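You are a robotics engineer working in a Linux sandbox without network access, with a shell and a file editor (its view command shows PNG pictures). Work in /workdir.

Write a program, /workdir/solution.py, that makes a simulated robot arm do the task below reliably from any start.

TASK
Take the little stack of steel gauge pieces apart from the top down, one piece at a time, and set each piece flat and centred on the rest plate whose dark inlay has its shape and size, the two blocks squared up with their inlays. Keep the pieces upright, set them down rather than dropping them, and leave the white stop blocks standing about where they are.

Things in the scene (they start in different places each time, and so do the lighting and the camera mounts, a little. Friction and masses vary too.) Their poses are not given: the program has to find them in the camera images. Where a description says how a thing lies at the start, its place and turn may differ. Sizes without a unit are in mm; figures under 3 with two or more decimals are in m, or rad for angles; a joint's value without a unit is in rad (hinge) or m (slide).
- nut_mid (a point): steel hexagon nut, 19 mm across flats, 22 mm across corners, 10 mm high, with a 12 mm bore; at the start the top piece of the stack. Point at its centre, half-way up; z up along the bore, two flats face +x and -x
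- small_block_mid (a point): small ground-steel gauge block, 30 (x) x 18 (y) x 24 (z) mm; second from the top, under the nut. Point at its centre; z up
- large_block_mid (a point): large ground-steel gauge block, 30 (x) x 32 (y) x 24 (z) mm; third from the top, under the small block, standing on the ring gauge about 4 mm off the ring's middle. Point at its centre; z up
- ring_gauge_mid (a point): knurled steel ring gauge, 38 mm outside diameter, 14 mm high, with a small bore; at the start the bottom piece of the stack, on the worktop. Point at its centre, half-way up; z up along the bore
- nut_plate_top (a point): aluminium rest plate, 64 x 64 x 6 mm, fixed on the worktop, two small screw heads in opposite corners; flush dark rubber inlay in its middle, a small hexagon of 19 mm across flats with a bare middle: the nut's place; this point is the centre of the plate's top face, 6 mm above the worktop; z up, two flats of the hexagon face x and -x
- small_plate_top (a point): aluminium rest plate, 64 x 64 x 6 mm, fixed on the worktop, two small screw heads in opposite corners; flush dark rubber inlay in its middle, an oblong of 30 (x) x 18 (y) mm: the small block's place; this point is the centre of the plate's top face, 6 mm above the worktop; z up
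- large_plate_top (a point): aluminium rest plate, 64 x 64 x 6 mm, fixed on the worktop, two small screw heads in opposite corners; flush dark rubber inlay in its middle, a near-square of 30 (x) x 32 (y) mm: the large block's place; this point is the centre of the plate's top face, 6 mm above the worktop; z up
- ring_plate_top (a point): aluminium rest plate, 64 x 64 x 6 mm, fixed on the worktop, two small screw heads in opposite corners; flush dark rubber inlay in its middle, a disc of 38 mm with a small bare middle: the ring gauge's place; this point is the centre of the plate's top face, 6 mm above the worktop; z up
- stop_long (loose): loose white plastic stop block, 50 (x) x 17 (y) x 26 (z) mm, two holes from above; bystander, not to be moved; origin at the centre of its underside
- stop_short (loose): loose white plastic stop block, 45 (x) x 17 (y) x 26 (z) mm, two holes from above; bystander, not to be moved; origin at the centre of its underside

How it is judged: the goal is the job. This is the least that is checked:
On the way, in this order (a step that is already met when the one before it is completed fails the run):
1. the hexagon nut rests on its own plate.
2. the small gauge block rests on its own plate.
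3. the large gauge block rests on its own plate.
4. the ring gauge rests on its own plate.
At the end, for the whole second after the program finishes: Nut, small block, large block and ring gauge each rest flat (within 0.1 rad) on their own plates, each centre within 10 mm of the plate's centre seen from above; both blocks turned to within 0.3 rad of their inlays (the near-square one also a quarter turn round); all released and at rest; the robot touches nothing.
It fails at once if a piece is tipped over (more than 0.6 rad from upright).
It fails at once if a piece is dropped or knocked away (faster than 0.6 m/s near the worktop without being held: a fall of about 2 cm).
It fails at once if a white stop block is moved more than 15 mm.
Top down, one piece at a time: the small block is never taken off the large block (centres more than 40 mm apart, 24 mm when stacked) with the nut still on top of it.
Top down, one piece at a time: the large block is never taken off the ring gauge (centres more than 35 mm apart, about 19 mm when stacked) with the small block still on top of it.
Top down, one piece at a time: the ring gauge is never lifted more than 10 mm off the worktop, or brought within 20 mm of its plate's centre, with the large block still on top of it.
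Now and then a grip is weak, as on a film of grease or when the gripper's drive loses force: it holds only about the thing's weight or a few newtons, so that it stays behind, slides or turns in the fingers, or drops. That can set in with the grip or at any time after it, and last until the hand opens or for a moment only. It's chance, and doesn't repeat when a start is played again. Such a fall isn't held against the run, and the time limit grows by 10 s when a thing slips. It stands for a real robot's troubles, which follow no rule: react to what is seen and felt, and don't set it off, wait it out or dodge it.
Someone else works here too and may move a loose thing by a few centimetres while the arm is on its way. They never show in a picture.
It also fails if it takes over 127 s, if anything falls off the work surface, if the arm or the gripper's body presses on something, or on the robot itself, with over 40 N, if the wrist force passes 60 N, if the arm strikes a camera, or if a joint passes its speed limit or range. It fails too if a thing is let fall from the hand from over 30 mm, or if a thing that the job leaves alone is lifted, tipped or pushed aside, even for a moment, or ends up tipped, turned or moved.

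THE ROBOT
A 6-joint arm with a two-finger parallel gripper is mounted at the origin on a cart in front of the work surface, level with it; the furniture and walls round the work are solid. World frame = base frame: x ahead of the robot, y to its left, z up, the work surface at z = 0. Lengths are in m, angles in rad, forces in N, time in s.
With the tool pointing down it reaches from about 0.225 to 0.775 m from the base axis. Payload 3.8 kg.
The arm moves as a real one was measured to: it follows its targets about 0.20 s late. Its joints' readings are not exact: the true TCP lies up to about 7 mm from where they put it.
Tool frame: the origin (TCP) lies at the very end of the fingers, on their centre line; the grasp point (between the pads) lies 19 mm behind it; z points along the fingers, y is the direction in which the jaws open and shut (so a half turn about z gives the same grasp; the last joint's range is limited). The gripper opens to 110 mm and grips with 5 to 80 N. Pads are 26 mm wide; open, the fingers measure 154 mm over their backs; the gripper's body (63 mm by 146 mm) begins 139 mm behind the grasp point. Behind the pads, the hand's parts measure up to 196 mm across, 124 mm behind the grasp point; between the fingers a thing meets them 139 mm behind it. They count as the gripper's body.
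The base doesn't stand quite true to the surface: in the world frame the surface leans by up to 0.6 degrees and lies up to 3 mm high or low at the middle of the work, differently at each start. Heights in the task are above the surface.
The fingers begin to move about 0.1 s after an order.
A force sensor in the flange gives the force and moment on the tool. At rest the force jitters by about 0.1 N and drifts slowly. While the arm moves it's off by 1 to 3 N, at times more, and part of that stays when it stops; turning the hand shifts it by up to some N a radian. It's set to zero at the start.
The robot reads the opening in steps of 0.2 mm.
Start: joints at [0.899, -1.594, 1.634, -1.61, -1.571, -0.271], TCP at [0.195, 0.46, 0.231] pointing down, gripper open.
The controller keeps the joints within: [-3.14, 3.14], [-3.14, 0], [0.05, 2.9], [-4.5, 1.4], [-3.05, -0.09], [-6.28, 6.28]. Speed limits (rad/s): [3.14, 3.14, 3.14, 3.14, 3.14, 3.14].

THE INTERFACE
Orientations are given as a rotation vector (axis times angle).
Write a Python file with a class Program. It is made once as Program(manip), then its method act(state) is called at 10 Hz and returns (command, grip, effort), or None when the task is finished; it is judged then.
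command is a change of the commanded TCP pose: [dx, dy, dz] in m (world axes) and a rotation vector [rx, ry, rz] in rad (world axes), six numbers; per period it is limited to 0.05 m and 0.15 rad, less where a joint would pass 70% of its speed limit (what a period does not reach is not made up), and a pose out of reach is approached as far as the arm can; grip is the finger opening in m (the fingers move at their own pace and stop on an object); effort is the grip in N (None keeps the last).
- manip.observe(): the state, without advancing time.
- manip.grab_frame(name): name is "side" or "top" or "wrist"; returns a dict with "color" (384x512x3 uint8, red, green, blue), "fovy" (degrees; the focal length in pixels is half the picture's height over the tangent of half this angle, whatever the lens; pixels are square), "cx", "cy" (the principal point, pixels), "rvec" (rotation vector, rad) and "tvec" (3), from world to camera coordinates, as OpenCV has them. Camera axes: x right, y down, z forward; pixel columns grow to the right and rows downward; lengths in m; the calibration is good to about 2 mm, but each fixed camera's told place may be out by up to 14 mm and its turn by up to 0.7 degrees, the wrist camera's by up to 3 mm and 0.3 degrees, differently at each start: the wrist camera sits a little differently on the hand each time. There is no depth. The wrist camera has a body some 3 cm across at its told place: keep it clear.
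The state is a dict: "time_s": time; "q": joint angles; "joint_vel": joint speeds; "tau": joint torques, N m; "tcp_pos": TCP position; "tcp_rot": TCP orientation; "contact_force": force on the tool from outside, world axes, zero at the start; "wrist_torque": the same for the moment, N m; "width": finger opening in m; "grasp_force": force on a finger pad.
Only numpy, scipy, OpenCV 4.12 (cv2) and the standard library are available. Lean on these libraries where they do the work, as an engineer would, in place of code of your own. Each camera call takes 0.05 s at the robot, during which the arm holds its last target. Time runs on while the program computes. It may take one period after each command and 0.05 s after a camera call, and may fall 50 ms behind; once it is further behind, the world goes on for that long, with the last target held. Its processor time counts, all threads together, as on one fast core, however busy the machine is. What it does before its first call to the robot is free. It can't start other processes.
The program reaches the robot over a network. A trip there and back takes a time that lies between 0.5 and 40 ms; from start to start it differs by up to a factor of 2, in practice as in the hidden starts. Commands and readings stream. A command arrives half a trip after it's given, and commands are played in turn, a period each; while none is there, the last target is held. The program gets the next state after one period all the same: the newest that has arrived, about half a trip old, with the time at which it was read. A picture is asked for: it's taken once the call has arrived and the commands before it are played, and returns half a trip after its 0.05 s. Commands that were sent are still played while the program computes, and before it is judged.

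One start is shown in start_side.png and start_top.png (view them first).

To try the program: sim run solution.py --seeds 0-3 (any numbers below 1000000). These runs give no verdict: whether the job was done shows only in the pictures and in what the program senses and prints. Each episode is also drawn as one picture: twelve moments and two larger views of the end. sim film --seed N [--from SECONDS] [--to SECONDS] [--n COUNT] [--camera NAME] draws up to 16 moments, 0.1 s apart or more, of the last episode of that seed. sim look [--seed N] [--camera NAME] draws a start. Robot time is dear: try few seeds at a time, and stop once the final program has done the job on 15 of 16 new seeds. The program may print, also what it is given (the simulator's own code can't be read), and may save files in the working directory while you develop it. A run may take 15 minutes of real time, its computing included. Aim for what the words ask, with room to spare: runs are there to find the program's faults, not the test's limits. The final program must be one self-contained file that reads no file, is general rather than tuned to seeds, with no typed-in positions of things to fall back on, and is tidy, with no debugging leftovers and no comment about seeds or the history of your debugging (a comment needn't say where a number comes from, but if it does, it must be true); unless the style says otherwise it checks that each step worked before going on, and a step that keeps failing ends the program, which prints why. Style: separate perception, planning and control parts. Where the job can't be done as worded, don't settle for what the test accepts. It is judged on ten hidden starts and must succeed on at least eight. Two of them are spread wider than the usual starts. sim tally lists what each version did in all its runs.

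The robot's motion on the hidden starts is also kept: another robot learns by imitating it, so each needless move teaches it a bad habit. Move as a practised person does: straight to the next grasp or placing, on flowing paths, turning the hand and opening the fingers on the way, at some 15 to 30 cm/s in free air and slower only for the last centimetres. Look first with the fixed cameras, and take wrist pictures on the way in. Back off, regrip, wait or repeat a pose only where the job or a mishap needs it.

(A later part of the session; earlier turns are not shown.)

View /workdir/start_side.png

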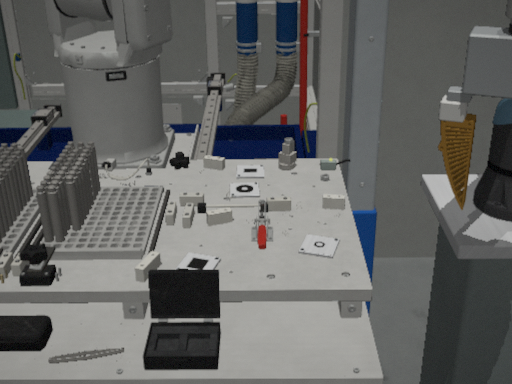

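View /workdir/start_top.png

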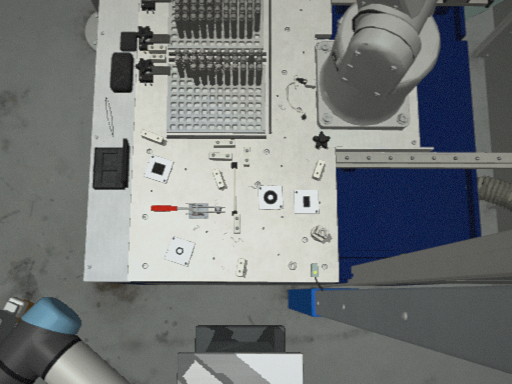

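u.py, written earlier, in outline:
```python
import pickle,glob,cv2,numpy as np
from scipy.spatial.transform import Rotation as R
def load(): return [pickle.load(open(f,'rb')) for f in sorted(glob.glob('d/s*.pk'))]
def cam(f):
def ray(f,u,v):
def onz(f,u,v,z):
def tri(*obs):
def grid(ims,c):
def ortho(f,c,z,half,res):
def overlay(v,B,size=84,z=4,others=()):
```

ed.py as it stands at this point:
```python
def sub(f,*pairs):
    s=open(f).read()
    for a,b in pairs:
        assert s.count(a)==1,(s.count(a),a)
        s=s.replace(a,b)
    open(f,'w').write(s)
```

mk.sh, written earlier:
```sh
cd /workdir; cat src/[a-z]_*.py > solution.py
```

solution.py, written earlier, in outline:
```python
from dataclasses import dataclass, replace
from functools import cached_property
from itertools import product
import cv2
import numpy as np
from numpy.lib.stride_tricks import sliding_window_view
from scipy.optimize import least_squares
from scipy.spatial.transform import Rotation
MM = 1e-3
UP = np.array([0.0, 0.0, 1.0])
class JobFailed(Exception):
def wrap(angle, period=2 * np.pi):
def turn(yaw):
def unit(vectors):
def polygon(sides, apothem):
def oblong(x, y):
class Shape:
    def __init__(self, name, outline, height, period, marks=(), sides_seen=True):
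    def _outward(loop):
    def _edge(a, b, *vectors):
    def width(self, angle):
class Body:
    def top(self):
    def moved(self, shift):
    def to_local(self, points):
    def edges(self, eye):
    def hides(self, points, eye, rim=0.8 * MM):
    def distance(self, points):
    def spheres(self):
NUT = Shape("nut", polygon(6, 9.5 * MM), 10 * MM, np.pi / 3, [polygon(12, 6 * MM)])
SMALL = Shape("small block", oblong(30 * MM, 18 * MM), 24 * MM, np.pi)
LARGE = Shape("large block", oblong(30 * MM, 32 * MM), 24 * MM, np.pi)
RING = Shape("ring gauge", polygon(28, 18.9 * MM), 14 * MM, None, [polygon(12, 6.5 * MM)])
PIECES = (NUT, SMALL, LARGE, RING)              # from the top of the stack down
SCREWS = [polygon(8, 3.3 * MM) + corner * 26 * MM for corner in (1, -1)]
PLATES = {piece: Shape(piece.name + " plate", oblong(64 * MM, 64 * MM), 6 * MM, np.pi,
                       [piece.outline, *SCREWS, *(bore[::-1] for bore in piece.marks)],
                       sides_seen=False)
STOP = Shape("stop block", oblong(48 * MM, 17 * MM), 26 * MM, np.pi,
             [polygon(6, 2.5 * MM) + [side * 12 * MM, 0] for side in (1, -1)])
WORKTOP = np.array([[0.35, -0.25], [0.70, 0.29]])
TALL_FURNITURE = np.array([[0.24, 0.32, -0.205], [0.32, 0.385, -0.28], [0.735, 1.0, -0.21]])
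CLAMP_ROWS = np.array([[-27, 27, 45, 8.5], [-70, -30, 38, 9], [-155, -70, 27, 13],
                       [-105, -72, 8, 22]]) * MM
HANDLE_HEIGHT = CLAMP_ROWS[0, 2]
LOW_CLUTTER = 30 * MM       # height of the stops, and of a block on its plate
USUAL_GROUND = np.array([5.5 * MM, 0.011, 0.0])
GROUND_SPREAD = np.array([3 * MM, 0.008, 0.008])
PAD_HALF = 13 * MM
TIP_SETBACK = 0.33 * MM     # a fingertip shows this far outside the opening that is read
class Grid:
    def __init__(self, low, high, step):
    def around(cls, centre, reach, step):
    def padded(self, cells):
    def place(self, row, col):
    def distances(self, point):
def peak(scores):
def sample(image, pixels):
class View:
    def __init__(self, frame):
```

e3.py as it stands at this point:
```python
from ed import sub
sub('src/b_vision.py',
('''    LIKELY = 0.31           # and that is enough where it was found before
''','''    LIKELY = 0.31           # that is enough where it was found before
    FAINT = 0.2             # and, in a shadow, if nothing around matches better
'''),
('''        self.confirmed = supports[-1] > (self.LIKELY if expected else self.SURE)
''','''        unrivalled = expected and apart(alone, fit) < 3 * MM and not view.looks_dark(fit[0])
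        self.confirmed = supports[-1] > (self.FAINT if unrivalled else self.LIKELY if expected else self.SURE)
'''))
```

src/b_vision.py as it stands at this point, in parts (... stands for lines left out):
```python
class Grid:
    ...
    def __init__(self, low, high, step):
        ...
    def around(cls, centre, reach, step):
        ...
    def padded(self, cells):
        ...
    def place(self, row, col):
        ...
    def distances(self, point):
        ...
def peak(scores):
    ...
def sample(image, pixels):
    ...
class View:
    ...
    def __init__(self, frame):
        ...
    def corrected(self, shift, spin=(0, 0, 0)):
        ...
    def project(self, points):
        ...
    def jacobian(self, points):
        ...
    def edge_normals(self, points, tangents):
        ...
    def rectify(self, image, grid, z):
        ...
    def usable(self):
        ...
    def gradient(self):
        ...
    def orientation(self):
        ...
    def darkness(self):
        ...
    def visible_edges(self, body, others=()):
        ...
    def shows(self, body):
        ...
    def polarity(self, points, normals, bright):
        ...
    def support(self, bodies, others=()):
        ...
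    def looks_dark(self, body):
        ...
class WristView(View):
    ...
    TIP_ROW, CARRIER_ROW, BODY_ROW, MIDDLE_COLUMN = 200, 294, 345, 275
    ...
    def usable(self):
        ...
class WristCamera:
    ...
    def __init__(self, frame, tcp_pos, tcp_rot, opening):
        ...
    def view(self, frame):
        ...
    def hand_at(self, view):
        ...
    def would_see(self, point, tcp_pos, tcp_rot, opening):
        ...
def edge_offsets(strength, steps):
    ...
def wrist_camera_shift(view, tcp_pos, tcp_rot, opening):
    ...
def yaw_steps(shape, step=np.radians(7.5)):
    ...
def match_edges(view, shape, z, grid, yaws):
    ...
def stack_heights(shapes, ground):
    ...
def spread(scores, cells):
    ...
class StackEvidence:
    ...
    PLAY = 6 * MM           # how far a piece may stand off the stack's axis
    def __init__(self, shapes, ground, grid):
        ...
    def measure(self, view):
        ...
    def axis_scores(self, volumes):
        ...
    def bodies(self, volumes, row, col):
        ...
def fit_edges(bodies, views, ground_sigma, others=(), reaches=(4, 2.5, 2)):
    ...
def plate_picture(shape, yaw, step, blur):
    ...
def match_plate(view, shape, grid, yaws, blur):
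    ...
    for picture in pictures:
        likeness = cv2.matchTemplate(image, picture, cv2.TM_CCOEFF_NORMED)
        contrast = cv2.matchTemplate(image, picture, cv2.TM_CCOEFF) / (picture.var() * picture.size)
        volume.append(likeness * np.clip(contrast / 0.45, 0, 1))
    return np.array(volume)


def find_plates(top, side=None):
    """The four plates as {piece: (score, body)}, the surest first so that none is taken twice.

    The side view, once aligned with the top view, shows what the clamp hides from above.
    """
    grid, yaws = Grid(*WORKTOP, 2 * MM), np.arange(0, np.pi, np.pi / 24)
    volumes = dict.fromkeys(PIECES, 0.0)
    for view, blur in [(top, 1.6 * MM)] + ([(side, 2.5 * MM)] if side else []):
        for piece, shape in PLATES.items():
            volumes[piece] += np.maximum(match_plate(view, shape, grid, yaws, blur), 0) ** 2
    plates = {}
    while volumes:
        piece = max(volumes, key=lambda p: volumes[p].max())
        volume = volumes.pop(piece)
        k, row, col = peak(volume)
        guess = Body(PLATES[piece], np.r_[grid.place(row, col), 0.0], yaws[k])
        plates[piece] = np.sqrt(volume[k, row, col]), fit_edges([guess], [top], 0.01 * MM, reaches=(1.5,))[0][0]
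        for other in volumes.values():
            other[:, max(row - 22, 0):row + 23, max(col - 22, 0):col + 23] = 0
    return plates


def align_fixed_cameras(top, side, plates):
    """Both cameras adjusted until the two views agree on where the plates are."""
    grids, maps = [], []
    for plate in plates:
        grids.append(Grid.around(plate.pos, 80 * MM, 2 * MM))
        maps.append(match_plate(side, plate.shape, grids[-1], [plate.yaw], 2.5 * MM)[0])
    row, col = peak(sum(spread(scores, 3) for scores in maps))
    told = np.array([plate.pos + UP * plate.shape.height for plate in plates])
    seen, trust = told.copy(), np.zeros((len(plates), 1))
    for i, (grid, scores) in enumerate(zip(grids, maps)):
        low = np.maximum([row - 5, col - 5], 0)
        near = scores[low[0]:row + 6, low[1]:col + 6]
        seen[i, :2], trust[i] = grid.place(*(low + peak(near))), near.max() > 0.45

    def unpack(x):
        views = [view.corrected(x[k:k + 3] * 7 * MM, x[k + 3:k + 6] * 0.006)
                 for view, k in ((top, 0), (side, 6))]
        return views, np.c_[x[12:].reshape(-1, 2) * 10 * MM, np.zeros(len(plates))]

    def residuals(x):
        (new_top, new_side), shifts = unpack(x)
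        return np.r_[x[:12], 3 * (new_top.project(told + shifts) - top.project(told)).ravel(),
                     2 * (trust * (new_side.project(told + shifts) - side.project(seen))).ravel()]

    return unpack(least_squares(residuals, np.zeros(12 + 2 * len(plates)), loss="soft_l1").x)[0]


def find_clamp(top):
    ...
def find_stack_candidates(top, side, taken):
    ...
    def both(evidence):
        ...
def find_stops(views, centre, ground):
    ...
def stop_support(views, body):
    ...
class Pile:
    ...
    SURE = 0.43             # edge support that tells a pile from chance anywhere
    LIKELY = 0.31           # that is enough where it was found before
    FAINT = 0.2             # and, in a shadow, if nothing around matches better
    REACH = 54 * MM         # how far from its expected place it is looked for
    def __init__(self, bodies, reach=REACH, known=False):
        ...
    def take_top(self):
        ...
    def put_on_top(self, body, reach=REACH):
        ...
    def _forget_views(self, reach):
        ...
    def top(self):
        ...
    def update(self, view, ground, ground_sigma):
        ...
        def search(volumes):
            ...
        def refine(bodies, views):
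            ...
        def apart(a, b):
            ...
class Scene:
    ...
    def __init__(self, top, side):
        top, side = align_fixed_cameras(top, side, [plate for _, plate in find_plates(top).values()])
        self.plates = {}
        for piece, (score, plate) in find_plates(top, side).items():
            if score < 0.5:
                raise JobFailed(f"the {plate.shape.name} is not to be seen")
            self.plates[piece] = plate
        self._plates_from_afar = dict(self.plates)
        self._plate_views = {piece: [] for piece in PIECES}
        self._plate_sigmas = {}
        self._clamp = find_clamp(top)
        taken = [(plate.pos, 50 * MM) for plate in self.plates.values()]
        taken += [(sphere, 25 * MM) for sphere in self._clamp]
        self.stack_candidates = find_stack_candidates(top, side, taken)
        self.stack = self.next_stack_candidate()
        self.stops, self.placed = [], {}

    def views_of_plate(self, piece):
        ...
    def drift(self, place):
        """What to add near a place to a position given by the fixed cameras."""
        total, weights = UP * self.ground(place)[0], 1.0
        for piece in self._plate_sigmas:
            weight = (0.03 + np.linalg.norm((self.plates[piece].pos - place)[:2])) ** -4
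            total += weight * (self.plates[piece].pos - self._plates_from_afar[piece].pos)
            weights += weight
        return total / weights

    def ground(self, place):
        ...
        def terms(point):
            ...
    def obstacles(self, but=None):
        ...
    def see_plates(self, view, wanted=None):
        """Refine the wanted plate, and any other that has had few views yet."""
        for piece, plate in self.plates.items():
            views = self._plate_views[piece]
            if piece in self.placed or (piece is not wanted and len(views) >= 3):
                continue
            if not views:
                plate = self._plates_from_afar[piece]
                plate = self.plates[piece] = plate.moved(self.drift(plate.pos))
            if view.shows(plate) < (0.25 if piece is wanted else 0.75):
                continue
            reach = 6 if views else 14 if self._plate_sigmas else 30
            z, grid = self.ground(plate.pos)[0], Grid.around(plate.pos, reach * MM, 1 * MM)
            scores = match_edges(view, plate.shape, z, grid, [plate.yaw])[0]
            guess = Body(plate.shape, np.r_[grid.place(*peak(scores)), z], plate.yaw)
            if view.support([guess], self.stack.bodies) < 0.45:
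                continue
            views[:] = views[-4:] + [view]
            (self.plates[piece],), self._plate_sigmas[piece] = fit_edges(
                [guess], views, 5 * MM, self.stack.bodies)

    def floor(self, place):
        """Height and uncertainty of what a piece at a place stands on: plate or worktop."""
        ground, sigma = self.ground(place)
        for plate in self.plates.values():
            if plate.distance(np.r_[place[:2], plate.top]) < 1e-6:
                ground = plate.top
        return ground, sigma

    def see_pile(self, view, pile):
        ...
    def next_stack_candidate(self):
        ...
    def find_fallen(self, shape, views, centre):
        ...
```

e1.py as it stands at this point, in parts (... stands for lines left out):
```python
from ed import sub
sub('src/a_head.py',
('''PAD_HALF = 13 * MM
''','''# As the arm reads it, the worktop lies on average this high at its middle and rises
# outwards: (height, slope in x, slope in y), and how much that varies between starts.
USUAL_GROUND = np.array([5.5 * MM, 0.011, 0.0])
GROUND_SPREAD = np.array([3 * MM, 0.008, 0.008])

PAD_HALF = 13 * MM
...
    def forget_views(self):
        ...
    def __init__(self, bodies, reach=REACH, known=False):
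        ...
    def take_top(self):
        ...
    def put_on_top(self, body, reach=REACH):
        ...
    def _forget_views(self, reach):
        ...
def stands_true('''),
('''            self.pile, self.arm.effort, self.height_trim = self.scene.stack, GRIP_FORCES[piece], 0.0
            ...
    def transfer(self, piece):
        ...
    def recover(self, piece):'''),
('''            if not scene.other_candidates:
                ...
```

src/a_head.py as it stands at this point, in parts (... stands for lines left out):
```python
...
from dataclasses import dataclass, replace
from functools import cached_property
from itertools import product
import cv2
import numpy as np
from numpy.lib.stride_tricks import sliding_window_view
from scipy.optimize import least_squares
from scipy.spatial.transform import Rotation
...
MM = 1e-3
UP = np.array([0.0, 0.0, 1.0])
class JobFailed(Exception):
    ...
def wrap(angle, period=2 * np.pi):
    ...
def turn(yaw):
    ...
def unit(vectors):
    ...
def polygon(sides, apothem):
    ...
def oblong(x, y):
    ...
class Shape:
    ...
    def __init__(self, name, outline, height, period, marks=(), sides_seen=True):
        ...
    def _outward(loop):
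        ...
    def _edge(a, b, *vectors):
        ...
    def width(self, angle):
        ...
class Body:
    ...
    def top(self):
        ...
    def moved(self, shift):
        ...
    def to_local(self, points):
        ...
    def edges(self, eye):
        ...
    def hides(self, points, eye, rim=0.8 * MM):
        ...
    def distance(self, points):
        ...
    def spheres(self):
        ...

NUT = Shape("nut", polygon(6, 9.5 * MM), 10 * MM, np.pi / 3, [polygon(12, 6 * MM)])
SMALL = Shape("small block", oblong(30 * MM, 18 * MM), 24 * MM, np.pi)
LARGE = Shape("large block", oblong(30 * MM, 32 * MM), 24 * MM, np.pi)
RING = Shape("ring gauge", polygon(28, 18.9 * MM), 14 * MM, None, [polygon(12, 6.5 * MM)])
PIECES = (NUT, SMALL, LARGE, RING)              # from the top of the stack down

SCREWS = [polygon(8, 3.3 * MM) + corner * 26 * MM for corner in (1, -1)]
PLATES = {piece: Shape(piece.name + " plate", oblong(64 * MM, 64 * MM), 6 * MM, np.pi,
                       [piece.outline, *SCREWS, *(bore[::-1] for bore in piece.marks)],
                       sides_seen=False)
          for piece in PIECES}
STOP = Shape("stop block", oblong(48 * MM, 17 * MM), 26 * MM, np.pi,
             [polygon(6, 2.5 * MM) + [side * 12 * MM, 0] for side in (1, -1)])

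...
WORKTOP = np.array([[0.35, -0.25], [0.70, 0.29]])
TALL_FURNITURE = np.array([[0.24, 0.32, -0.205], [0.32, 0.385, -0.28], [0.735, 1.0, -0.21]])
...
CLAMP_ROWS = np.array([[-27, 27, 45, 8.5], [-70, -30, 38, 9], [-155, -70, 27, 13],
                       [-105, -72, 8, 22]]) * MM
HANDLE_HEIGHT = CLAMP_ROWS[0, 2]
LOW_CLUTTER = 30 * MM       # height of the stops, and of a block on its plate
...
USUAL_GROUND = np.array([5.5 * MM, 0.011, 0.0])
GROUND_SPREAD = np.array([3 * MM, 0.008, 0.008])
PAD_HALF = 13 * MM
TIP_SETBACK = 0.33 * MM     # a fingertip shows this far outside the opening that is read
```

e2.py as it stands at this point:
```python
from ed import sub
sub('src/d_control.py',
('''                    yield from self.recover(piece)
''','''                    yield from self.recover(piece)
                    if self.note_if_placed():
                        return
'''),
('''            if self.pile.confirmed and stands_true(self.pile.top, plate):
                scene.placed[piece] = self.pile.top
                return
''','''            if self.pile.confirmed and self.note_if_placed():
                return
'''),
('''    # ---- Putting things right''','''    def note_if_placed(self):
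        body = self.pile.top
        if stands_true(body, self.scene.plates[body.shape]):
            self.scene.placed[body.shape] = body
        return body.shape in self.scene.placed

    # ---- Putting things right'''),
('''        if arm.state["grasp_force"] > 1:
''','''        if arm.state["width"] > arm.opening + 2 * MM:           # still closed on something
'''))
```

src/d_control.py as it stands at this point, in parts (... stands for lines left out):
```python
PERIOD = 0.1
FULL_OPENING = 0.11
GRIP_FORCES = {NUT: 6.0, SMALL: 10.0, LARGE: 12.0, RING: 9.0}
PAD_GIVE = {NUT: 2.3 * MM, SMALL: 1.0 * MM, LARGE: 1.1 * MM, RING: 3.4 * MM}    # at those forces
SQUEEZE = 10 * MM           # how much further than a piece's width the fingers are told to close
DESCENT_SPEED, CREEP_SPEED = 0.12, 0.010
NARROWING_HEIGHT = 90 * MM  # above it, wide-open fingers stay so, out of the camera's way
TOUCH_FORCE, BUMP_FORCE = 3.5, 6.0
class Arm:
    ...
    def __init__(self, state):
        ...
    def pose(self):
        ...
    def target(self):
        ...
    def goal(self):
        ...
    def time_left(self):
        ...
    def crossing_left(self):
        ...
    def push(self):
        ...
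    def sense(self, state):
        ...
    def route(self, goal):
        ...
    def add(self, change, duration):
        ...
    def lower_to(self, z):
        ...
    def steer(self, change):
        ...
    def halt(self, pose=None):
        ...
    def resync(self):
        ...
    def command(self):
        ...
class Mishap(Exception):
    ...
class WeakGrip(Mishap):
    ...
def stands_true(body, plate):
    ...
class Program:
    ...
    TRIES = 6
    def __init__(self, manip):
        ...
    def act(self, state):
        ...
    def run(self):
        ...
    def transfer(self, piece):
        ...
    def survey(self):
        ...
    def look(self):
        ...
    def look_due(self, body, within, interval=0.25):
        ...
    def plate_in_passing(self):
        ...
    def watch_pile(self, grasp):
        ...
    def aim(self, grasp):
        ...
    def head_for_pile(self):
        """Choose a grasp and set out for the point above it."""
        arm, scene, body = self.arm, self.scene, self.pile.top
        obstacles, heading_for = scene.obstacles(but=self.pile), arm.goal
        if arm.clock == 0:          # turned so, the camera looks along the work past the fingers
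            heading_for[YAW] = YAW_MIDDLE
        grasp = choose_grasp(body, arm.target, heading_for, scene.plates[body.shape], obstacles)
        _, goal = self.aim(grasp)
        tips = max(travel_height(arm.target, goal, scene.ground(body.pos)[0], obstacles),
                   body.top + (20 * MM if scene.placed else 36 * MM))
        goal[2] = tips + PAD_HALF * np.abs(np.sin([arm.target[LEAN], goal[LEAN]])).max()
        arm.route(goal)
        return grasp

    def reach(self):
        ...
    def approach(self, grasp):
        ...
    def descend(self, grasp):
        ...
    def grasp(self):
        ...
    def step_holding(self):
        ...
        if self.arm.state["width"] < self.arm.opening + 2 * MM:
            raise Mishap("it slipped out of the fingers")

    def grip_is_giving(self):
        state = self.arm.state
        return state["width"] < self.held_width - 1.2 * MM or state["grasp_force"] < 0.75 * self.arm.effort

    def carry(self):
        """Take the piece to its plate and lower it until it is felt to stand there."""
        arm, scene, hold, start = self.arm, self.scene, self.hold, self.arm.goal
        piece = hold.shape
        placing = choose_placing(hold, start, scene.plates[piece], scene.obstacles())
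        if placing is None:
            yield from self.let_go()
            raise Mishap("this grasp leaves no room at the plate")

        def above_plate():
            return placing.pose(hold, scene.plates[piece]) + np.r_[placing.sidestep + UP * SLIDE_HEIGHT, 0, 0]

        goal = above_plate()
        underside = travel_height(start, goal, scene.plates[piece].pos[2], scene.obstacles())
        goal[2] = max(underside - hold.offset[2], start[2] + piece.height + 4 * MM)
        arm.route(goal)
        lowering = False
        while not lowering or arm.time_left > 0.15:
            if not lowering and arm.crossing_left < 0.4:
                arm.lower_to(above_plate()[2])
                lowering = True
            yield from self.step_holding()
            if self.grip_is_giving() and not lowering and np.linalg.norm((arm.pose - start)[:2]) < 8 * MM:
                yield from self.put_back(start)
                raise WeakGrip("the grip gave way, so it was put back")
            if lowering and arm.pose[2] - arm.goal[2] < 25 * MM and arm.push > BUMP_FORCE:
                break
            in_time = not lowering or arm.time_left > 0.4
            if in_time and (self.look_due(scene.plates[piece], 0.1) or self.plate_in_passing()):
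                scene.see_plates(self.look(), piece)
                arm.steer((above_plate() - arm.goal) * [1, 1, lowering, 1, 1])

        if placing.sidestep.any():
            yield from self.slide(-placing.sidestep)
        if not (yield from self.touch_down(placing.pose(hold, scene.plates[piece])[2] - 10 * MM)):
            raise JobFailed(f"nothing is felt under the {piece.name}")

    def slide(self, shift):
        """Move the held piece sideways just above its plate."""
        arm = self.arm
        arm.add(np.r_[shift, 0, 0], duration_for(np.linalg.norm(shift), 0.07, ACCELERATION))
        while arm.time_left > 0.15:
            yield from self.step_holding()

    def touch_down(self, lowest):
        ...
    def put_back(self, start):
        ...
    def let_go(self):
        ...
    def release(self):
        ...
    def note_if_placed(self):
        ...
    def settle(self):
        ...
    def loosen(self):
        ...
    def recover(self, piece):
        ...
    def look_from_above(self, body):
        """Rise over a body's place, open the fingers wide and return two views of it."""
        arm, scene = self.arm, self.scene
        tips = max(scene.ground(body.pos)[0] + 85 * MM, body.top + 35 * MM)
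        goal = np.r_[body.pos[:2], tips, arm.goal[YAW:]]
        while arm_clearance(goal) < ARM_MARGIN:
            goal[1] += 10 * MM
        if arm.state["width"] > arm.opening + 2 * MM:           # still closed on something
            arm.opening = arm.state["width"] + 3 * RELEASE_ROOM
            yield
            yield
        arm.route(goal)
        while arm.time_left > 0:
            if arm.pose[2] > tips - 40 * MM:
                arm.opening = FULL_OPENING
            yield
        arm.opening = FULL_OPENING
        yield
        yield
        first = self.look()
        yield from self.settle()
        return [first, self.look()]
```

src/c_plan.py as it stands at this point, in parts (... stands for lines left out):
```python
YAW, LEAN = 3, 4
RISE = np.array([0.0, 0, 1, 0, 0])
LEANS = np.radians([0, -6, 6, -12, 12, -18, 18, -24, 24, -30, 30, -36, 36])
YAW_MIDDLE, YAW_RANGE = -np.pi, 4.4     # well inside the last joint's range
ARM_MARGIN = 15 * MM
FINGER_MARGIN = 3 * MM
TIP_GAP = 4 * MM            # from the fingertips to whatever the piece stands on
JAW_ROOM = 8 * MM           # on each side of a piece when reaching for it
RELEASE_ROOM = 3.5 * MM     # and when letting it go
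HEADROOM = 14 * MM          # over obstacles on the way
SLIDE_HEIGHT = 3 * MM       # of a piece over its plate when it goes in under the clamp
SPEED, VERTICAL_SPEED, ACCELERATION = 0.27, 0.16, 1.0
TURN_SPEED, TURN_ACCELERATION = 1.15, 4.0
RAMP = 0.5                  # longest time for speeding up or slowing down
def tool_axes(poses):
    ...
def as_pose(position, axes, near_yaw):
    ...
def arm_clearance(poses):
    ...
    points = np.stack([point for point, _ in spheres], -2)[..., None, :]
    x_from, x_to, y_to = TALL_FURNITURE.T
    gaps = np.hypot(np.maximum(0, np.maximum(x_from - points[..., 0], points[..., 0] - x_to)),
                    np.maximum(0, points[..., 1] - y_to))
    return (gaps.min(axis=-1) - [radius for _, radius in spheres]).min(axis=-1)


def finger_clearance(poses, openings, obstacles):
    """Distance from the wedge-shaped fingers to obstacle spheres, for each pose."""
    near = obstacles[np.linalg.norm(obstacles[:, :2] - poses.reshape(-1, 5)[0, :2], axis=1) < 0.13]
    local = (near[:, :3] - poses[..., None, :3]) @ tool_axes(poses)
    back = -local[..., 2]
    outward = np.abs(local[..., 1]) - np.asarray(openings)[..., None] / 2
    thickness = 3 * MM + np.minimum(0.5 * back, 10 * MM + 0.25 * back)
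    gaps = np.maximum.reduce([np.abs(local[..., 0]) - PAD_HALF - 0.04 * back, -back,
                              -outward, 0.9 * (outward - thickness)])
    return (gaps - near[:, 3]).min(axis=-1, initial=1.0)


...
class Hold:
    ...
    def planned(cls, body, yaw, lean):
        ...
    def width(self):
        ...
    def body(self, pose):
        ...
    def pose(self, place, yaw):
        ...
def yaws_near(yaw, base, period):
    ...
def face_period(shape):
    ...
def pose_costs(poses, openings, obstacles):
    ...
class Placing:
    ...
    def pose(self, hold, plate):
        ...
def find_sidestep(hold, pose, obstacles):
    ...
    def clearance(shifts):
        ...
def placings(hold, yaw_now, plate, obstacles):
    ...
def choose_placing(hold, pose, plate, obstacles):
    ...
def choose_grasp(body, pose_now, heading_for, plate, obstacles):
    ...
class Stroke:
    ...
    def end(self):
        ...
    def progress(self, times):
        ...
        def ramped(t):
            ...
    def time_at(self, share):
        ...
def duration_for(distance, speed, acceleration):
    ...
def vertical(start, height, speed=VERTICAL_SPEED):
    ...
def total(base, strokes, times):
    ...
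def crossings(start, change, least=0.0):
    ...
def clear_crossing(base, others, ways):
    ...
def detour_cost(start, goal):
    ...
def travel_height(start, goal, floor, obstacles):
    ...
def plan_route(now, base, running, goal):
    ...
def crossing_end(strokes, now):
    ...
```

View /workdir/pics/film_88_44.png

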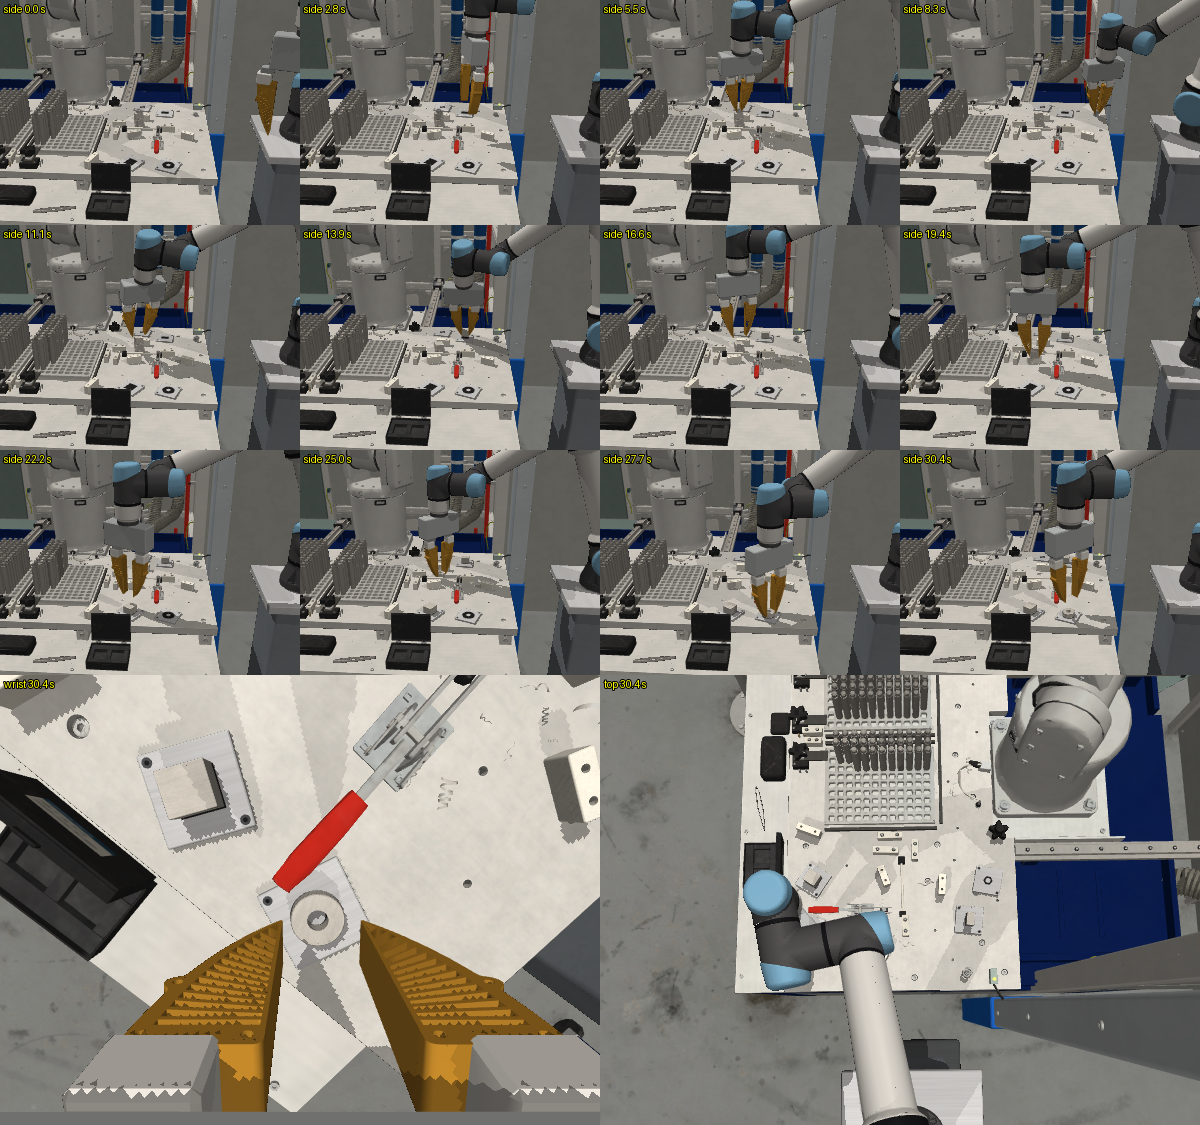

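```bash
cd /workdir; cat > pl4.py <<'E'
from u import *
from solution import *
import time
OUT=Shape('o',oblong(.064,.064),.006,np.pi/2)
R=np.load('rows.npy').reshape(-1,5,11);S=R[...,4]+R[...,5]+R[...,6:10].sum(-1);T=np.array([r[np.argmax(s)][2:4] for r,s in zip(R,S)])/1e3
grid, yaws = Grid(*WORKTOP, 2 * MM), np.arange(0, np.pi, np.pi / 24)
W=[(1,1,1,1,1,1),(1,1,1,.5,2,2),(1,.7,1,.5,2,1.5),(1,.5,1.5,.5,1.5,1.5),(1,.5,1,0,2,1.5),(1,1,0,0,2,2)]
M=[]
for k,d in enumerate(load()):
    top,side=View(d['top']),View(d['side'])
    A=find_plates(top);t2,s2=align_fixed_cameras(top,side,[p for _,p in A.values()]);B=find_plates(t2,s2)
    t=time.process_time()
    E=[np.tile(match_edges(v,OUT,0.,grid,yaws[:12]),(2,1,1)) for v in(t2,s2)]
    C=[]
    for v in (t2,s2):
        dk=cv2.dilate(v.darkness,np.ones((3,3),'u1'));C.append(np.array([np.minimum(*(v.rectify(dk,Grid(*(WORKTOP+c*(turn(y)@[.026,.026,0])[:2]),.002),.006) for c in(1,-1))) for y in yaws]))
    t=time.process_time()-t
    m=[]
    for p in PIECES:
        N=[np.maximum(match_plate(v,PLATES[p],grid,yaws,b),0) for v,b in((t2,.0016),(s2,.0025))]
        tr=T[k] if p is NUT else B[p][1].pos;near=grid.distances(tr)<.008;far=grid.distances(tr)>.025
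        for q in PIECES:
            if q is not p:far&=grid.distances(T[k] if q is NUT else B[q][1].pos)>.045
        m.append([])
        for w in W:
            V=sum(a*b for a,b in zip(w,N+C+E)).max(0)/sum(w)*6;m[-1].append((V[near].max(),V[far].max()))
    M.append(m)
M=np.array(M);np.save('M.npy',M);D=M[...,0]-M[...,1];print(t)
np.set_printoptions(precision=2,suppress=True,linewidth=200)
for i,w in enumerate(W):
    print(w,'true min',M[:,:,i,0].min(0),'false max',M[:,:,i,1].max(0));print('  ',np.sort(D[:,0,i])[:6],np.argsort(D[:,0,i])[:6],D[:,1:,i].min(0))
E
python3 pl4.py
```

```text
0.44434970099999305
(1, 1, 1, 1, 1, 1) true min [2.12 2.38 2.69 2.81] false max [2.35 2.4  2.54 2.49]
   [0.17 0.29 0.34 0.35 0.51 0.54] [32 17 28 83 38 24] [0.46 0.32 0.49]
(1, 1, 1, 0.5, 2, 2) true min [1.85 2.24 2.39 2.41] false max [2.19 2.19 2.19 2.19]
   [-0.02  0.13  0.17  0.36  0.38  0.59] [32 17 38 83 28 85] [0.53 0.4  0.53]
(1, 0.7, 1, 0.5, 2, 1.5) true min [2.04 2.33 2.49 2.46] false max [2.28 2.27 2.27 2.27]
   [-0.09  0.02  0.23  0.37  0.42  0.47] [32 38 17 28 83 85] [0.57 0.42 0.54]
(1, 0.5, 1.5, 0.5, 1.5, 1.5) true min [2.12 2.46 2.49 2.51] false max [2.38 2.38 2.38 2.38]
   [-0.05 -0.01  0.25  0.45  0.47  0.55] [32 38 17 85 28 50] [0.55 0.34 0.47]
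(1, 0.5, 1, 0, 2, 1.5) true min [2.05 2.45 2.51 2.44] false max [2.24 2.24 2.24 2.24]
   [-0.07  0.01  0.2   0.47  0.48  0.5 ] [38 32 17 85 28 83] [0.58 0.4  0.55]
(1, 1, 0, 0, 2, 2) true min [1.74 2.3  2.42 2.5 ] false max [2.38 2.56 2.2  2.21]
   [-0.08 -0.07  0.36  0.43  0.48  0.5 ] [17 83 32 38 18 28] [0.64 0.62 0.49]
```

```bash
cd /workdir; python3 - <<'E'
from ed import sub
sub('pl4.py',("dk=cv2.dilate(v.darkness,np.ones((3,3),'u1'));","ring=np.ones((7,7),'u1');ring[1:-1,1:-1]=0;dk=cv2.dilate(np.maximum(v.darkness-cv2.dilate(v.darkness,ring),0),np.ones((3,3),'u1'));"),
("W=[(1,1,1,1,1,1),","W=[(1,1,1,1,1,1),(1,1,2,2,1,1),(1,1,3,3,1,1),(1,.7,2,2,1.5,1.5),(1,1,2,2,0,0),"))
E
python3 pl4.py
```

```text
0.44721624400000337
(1, 1, 1, 1, 1, 1) true min [1.59 1.96 2.05 2.28] false max [1.69 1.87 1.69 1.74]
   [0.01 0.24 0.51 0.51 0.55 0.58] [83 17 21 38 29 32] [0.67 0.71 0.94]
(1, 1, 2, 2, 1, 1) true min [1.33 1.69 1.66 1.91] false max [1.27 1.4  1.27 1.3 ]
   [0.14 0.41 0.42 0.52 0.55 0.61] [83 21 17 29 50 32] [0.72 0.65 0.9 ]
(1, 1, 3, 3, 1, 1) true min [1.17 1.52 1.43 1.66] false max [1.09 1.12 1.07 1.07]
   [0.22 0.31 0.35 0.47 0.52 0.54] [83 17 21 50 29 32] [0.63 0.62 0.77]
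(1, 0.7, 2, 2, 1.5, 1.5) true min [1.45 1.7  1.61 1.73] false max [1.3  1.41 1.22 1.25]
   [0.3  0.54 0.59 0.6  0.61 0.64] [83 17 38 50 32 21] [0.67 0.67 0.74]
(1, 1, 2, 2, 0, 0) true min [1.16 1.71 1.77 1.99] false max [1.58 1.46 1.41 1.41]
   [-0.4  -0.39  0.02  0.27  0.28  0.33] [83 21 29 50 59 32] [0.54 0.59 0.76]
(1, 1, 1, 0.5, 2, 2) true min [1.61 2.   2.07 2.09] false max [1.9  2.05 1.76 1.77]
   [0.08 0.16 0.43 0.47 0.63 0.68] [83 17 32 38  8 50] [0.66 0.63 0.58]
(1, 0.7, 1, 0.5, 2, 1.5) true min [1.72 2.07 2.13 2.11] false max [1.84 1.99 1.72 1.72]
   [0.24 0.35 0.38 0.42 0.57 0.75] [83 17 38 32  8 18] [0.65 0.69 0.64]
(1, 0.5, 1.5, 0.5, 1.5, 1.5) true min [1.67 2.08 2.01 2.03] false max [1.66 1.79 1.54 1.58]
   [0.4  0.5  0.57 0.69 0.7  0.72] [83 38 17 32 50  8] [0.73 0.76 0.72]
(1, 0.5, 1, 0, 2, 1.5) true min [1.73 2.28 2.3  2.21] false max [1.96 2.11 1.92 1.93]
   [0.23 0.36 0.4  0.44 0.52 0.6 ] [38 83 17 32  8 18] [0.65 0.69 0.59]
(1, 1, 0, 0, 2, 2) true min [1.74 2.3  2.42 2.5 ] false max [2.38 2.56 2.2  2.21]
   [-0.08 -0.07  0.36  0.43  0.48  0.5 ] [17 83 32 38 18 28] [0.64 0.62 0.49]
```

```bash
cd /workdir; cat > e5.py <<'E'
from ed import sub
s=open('src/b_vision.py').read()
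a=s.index('def find_plates(top');b=s.index('def align_fixed_cameras')
s=s[:a]+'''def match_plate_body(view, grid, yaws):
    """Support for what all plates share, their square outline and their two screws."""
    outline = match_edges(view, BARE_PLATE, 0.0, grid, yaws[:len(yaws) // 2])
    ring = np.pad(np.zeros((5, 5), np.uint8), 1, constant_values=1)
    dots = np.maximum(view.darkness - cv2.dilate(view.darkness, ring), 0)
    pad = round(np.hypot(*SCREW_PLACE) / grid.step) + 1
    dots = view.rectify(cv2.dilate(dots, np.ones((3, 3), np.uint8)), grid.padded(pad), BARE_PLATE.height)
    windows = sliding_window_view(dots, grid.size[::-1])
    cols, rows = np.round([turn(yaw)[:2, :2] @ SCREW_PLACE / grid.step for yaw in yaws]).astype(int).T
    screws = np.minimum(windows[pad + rows, pad + cols], windows[pad - rows, pad - cols])
    return np.tile(outline, (2, 1, 1)) + screws


def find_plates(top, side=None):
    """For each piece, likely poses of its plate, best first.

    The side view, once aligned with the top view, shows what the clamp hides from above.
    """
    grid, yaws = Grid(*WORKTOP, 2 * MM), np.arange(0, np.pi, np.pi / 24)
    volumes = dict.fromkeys(PIECES, 0.0)
    for view, weight, blur in [(top, 1.0, 1.6 * MM)] + ([(side, 0.6, 2.5 * MM)] if side else []):
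        shared = match_plate_body(view, grid, yaws)
        for piece, shape in PLATES.items():
            volumes[piece] += weight * (2 * shared + np.maximum(match_inlay(view, shape, grid, yaws, blur), 0))

    def take_best(piece, *rivals):
        k, row, col = peak(volumes[piece])
        guess = Body(PLATES[piece], np.r_[grid.place(row, col), 0.0], yaws[k])
        for other in (piece, *rivals):
            volumes[other][:, grid.distances(guess.pos) < 45 * MM] = 0
        return fit_edges([guess], [top], 0.01 * MM, reaches=(1.5,))[0][0]

    plates = {}
    while len(plates) < len(PIECES):        # the surest first, so that none is taken twice
        piece = max((p for p in PIECES if p not in plates), key=lambda p: volumes[p].max())
        plates[piece] = take_best(piece, *PIECES)
    return {piece: [plates[piece], take_best(piece), take_best(piece)] for piece in PIECES}


'''+s[b:]
s=s.replace('match_plate(','match_inlay(')
open('src/b_vision.py','w').write(s)
sub('src/a_head.py',
('''SCREWS = [polygon(8, 3.3 * MM) + corner * 26 * MM for corner in (1, -1)]
PLATES = {piece: Shape(piece.name + " plate", oblong(64 * MM, 64 * MM), 6 * MM, np.pi,''',
'''BARE_PLATE = Shape("plate", oblong(64 * MM, 64 * MM), 6 * MM, np.pi / 2)
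SCREW_PLACE = np.array([26, 26]) * MM
SCREWS = [polygon(8, 3.3 * MM) + corner * SCREW_PLACE for corner in (1, -1)]
PLATES = {piece: Shape(piece.name + " plate", BARE_PLATE.outline, BARE_PLATE.height, np.pi,'''))
sub('src/b_vision.py',
('''        top, side = align_fixed_cameras(top, side, [plate for _, plate in find_plates(top).values()])
        self.plates = {}
        for piece, (score, plate) in find_plates(top, side).items():
            if score < 0.5:
                raise JobFailed(f"the {plate.shape.name} is not to be seen")
            self.plates[piece] = plate
        self._plates_from_afar = dict(self.plates)
''','''        top, side = align_fixed_cameras(top, side, [found[0] for found in find_plates(top).values()])
        self._plates_from_afar = find_plates(top, side)
        self.plates = {piece: found[0] for piece, found in self._plates_from_afar.items()}
'''),
('self._plates_from_afar[piece].pos)','self._plates_from_afar[piece][0].pos)'),
('''                plate = self._plates_from_afar[piece]
''','''                plate = self._plates_from_afar[piece][0]
'''),
('''    def floor(self, place):''','''    def next_plate_candidate(self, piece):
        """Give up a plate that the wrist camera does not bear out, for the next best match."""
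        candidates = self._plates_from_afar[piece]
        del candidates[0]
        if not candidates:
            raise JobFailed(f"the {PLATES[piece].name} is nowhere to be seen")
        self.plates[piece] = candidates[0].moved(self.drift(candidates[0].pos))

    def floor(self, place):'''))
s=open('src/d_control.py').read()
a=s.index('    def carry(self):');b=s.index('    def slide(')
s=s[:a]+'''    def above_plate(self, placing):
        """The pose to lower the held piece to, with the plate as last seen."""
        pose = placing.pose(self.hold, self.scene.plates[self.hold.shape])
        return pose + np.r_[placing.sidestep + UP * SLIDE_HEIGHT, 0, 0]

    def carry_over(self, goal, lowest):
        """Set out for the point above a goal, with the held piece clear of what is on the way."""
        arm, scene = self.arm, self.scene
        underside = travel_height(arm.goal, goal, scene.ground(goal)[0], scene.obstacles())
        arm.route(np.r_[goal[:2], max(underside - self.hold.offset[2], lowest), goal[YAW:]])

    def carry(self):
        """Take the piece to its plate and lower it until it is felt to stand there."""
        arm, scene, start, piece = self.arm, self.scene, self.arm.goal, self.hold.shape
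        placing = choose_placing(self.hold, start, scene.plates[piece], scene.obstacles())
        if placing is None:
            yield from self.let_go()
            raise Mishap("this grasp leaves no room at the plate")

        self.carry_over(self.above_plate(placing), start[2] + piece.height + 4 * MM)
        lowering = False
        while not lowering or arm.time_left > 0.15:
            if not lowering and arm.crossing_left < 0.4 and scene.views_of_plate(piece):
                arm.lower_to(self.above_plate(placing)[2])
                lowering = True
            elif not lowering and arm.time_left <= 0:
                placing = yield from self.look_for_plate()
            yield from self.step_holding()
            if self.grip_is_giving() and not lowering and np.linalg.norm((arm.pose - start)[:2]) < 8 * MM:
                yield from self.put_back(start)
                raise WeakGrip("the grip gave way, so it was put back")
            if lowering and arm.pose[2] - arm.goal[2] < 25 * MM and arm.push > BUMP_FORCE:
                break
            in_time = not lowering or arm.time_left > 0.4
            if in_time and (self.look_due(scene.plates[piece], 0.1) or self.plate_in_passing()):
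                scene.see_plates(self.look(), piece)
                arm.steer((self.above_plate(placing) - arm.goal) * [1, 1, lowering, 1, 1])

        if placing.sidestep.any():
            yield from self.slide(-placing.sidestep)
        if not (yield from self.touch_down(self.above_plate(placing)[2] - SLIDE_HEIGHT - 10 * MM)):
            raise JobFailed(f"nothing is felt under the {piece.name}")

    def look_for_plate(self):
        """Step back to see a plate that has not shown on the way, and set out for it anew."""
        arm, scene, piece = self.arm, self.scene, self.hold.shape
        self.carry_over(off_the_post(arm.goal - np.r_[turn(arm.goal[YAW])[:, 0] * 70 * MM, 0, 0]), arm.goal[2])
        while arm.time_left > 0:
            yield from self.step_holding()
        scene.see_plates(self.look(), piece)
        if not scene.views_of_plate(piece):
            print(f"The {PLATES[piece].name} is not where it seemed to be from afar.")
            scene.next_plate_candidate(piece)
        placing = choose_placing(self.hold, arm.goal, scene.plates[piece], scene.obstacles())
        if placing is None:
            raise JobFailed(f"there is no room to set the {piece.name} down")
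        self.carry_over(self.above_plate(placing), arm.goal[2])
        return placing

'''+s[b:]
open('src/d_control.py','w').write(s)
sub('src/d_control.py',
('''        goal = np.r_[body.pos[:2], tips, arm.goal[YAW:]]
        while arm_clearance(goal) < ARM_MARGIN:
            goal[1] += 10 * MM
''',''),
('''            yield
        arm.route(goal)
''','''            yield
        arm.route(off_the_post(np.r_[body.pos[:2], tips, arm.goal[YAW:]]))
'''))
sub('src/c_plan.py',
('''def finger_clearance(''','''def off_the_post(pose):
    """The pose moved to the left as far as the arm needs to be clear of the furniture."""
    while arm_clearance(pose) < ARM_MARGIN:
        pose = pose + [0, 10 * MM, 0, 0, 0]
    return pose


def finger_clearance('''))
E
python3 e5.py; sh mk.sh; cat > pl5.py <<'E'
from u import *
from solution import *
import time
R=np.load('rows.npy').reshape(-1,5,11);S=R[...,4]+R[...,5]+R[...,6:10].sum(-1);T=np.array([r[np.argmax(s)][2:4] for r,s in zip(R,S)])/1e3
ims=[]
for k,d in enumerate(load()):
    top,side=View(d['top']),View(d['side']);t=time.process_time()
    A=find_plates(top);t2,s2=align_fixed_cameras(top,side,[p[0] for p in A.values()]);sc=Scene(top,side);t=time.process_time()-t
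    if np.linalg.norm(sc.plates[NUT].pos[:2]-T[k])>.005:print(k,'nut differs')
    for p in PIECES:
        e=np.linalg.norm(top.project(A[p][0].pos)-t2.project(sc.plates[p].pos))
        if e>1.5:print(k,p.name,'passes differ',e.round())
    row=[]
    for p in PIECES:
        b=sc.plates[p];f=t2.rectify(t2.rgb,Grid.around(b.pos,.06,.001),.006)
        row.append(cv2.warpAffine(f,cv2.getRotationMatrix2D((60,60),np.degrees(b.yaw),1),(121,121))[22:99,22:99])
    b=sc.stack.top;row.append(cv2.resize(cv2.getRectSubPix(s2.rgb,(50,50),s2.project(b.pos-[0,0,.03]).tolist()),(77,77)))
    ims.append(np.hstack(row))
print(t);cv2.imwrite('w.png',grid(ims,5))
E
python3 pl5.py
```

View /workdir/w.png

```text
21 nut differs
29 nut differs
83 nut differs
84 nut differs
2.7025902880000103
```

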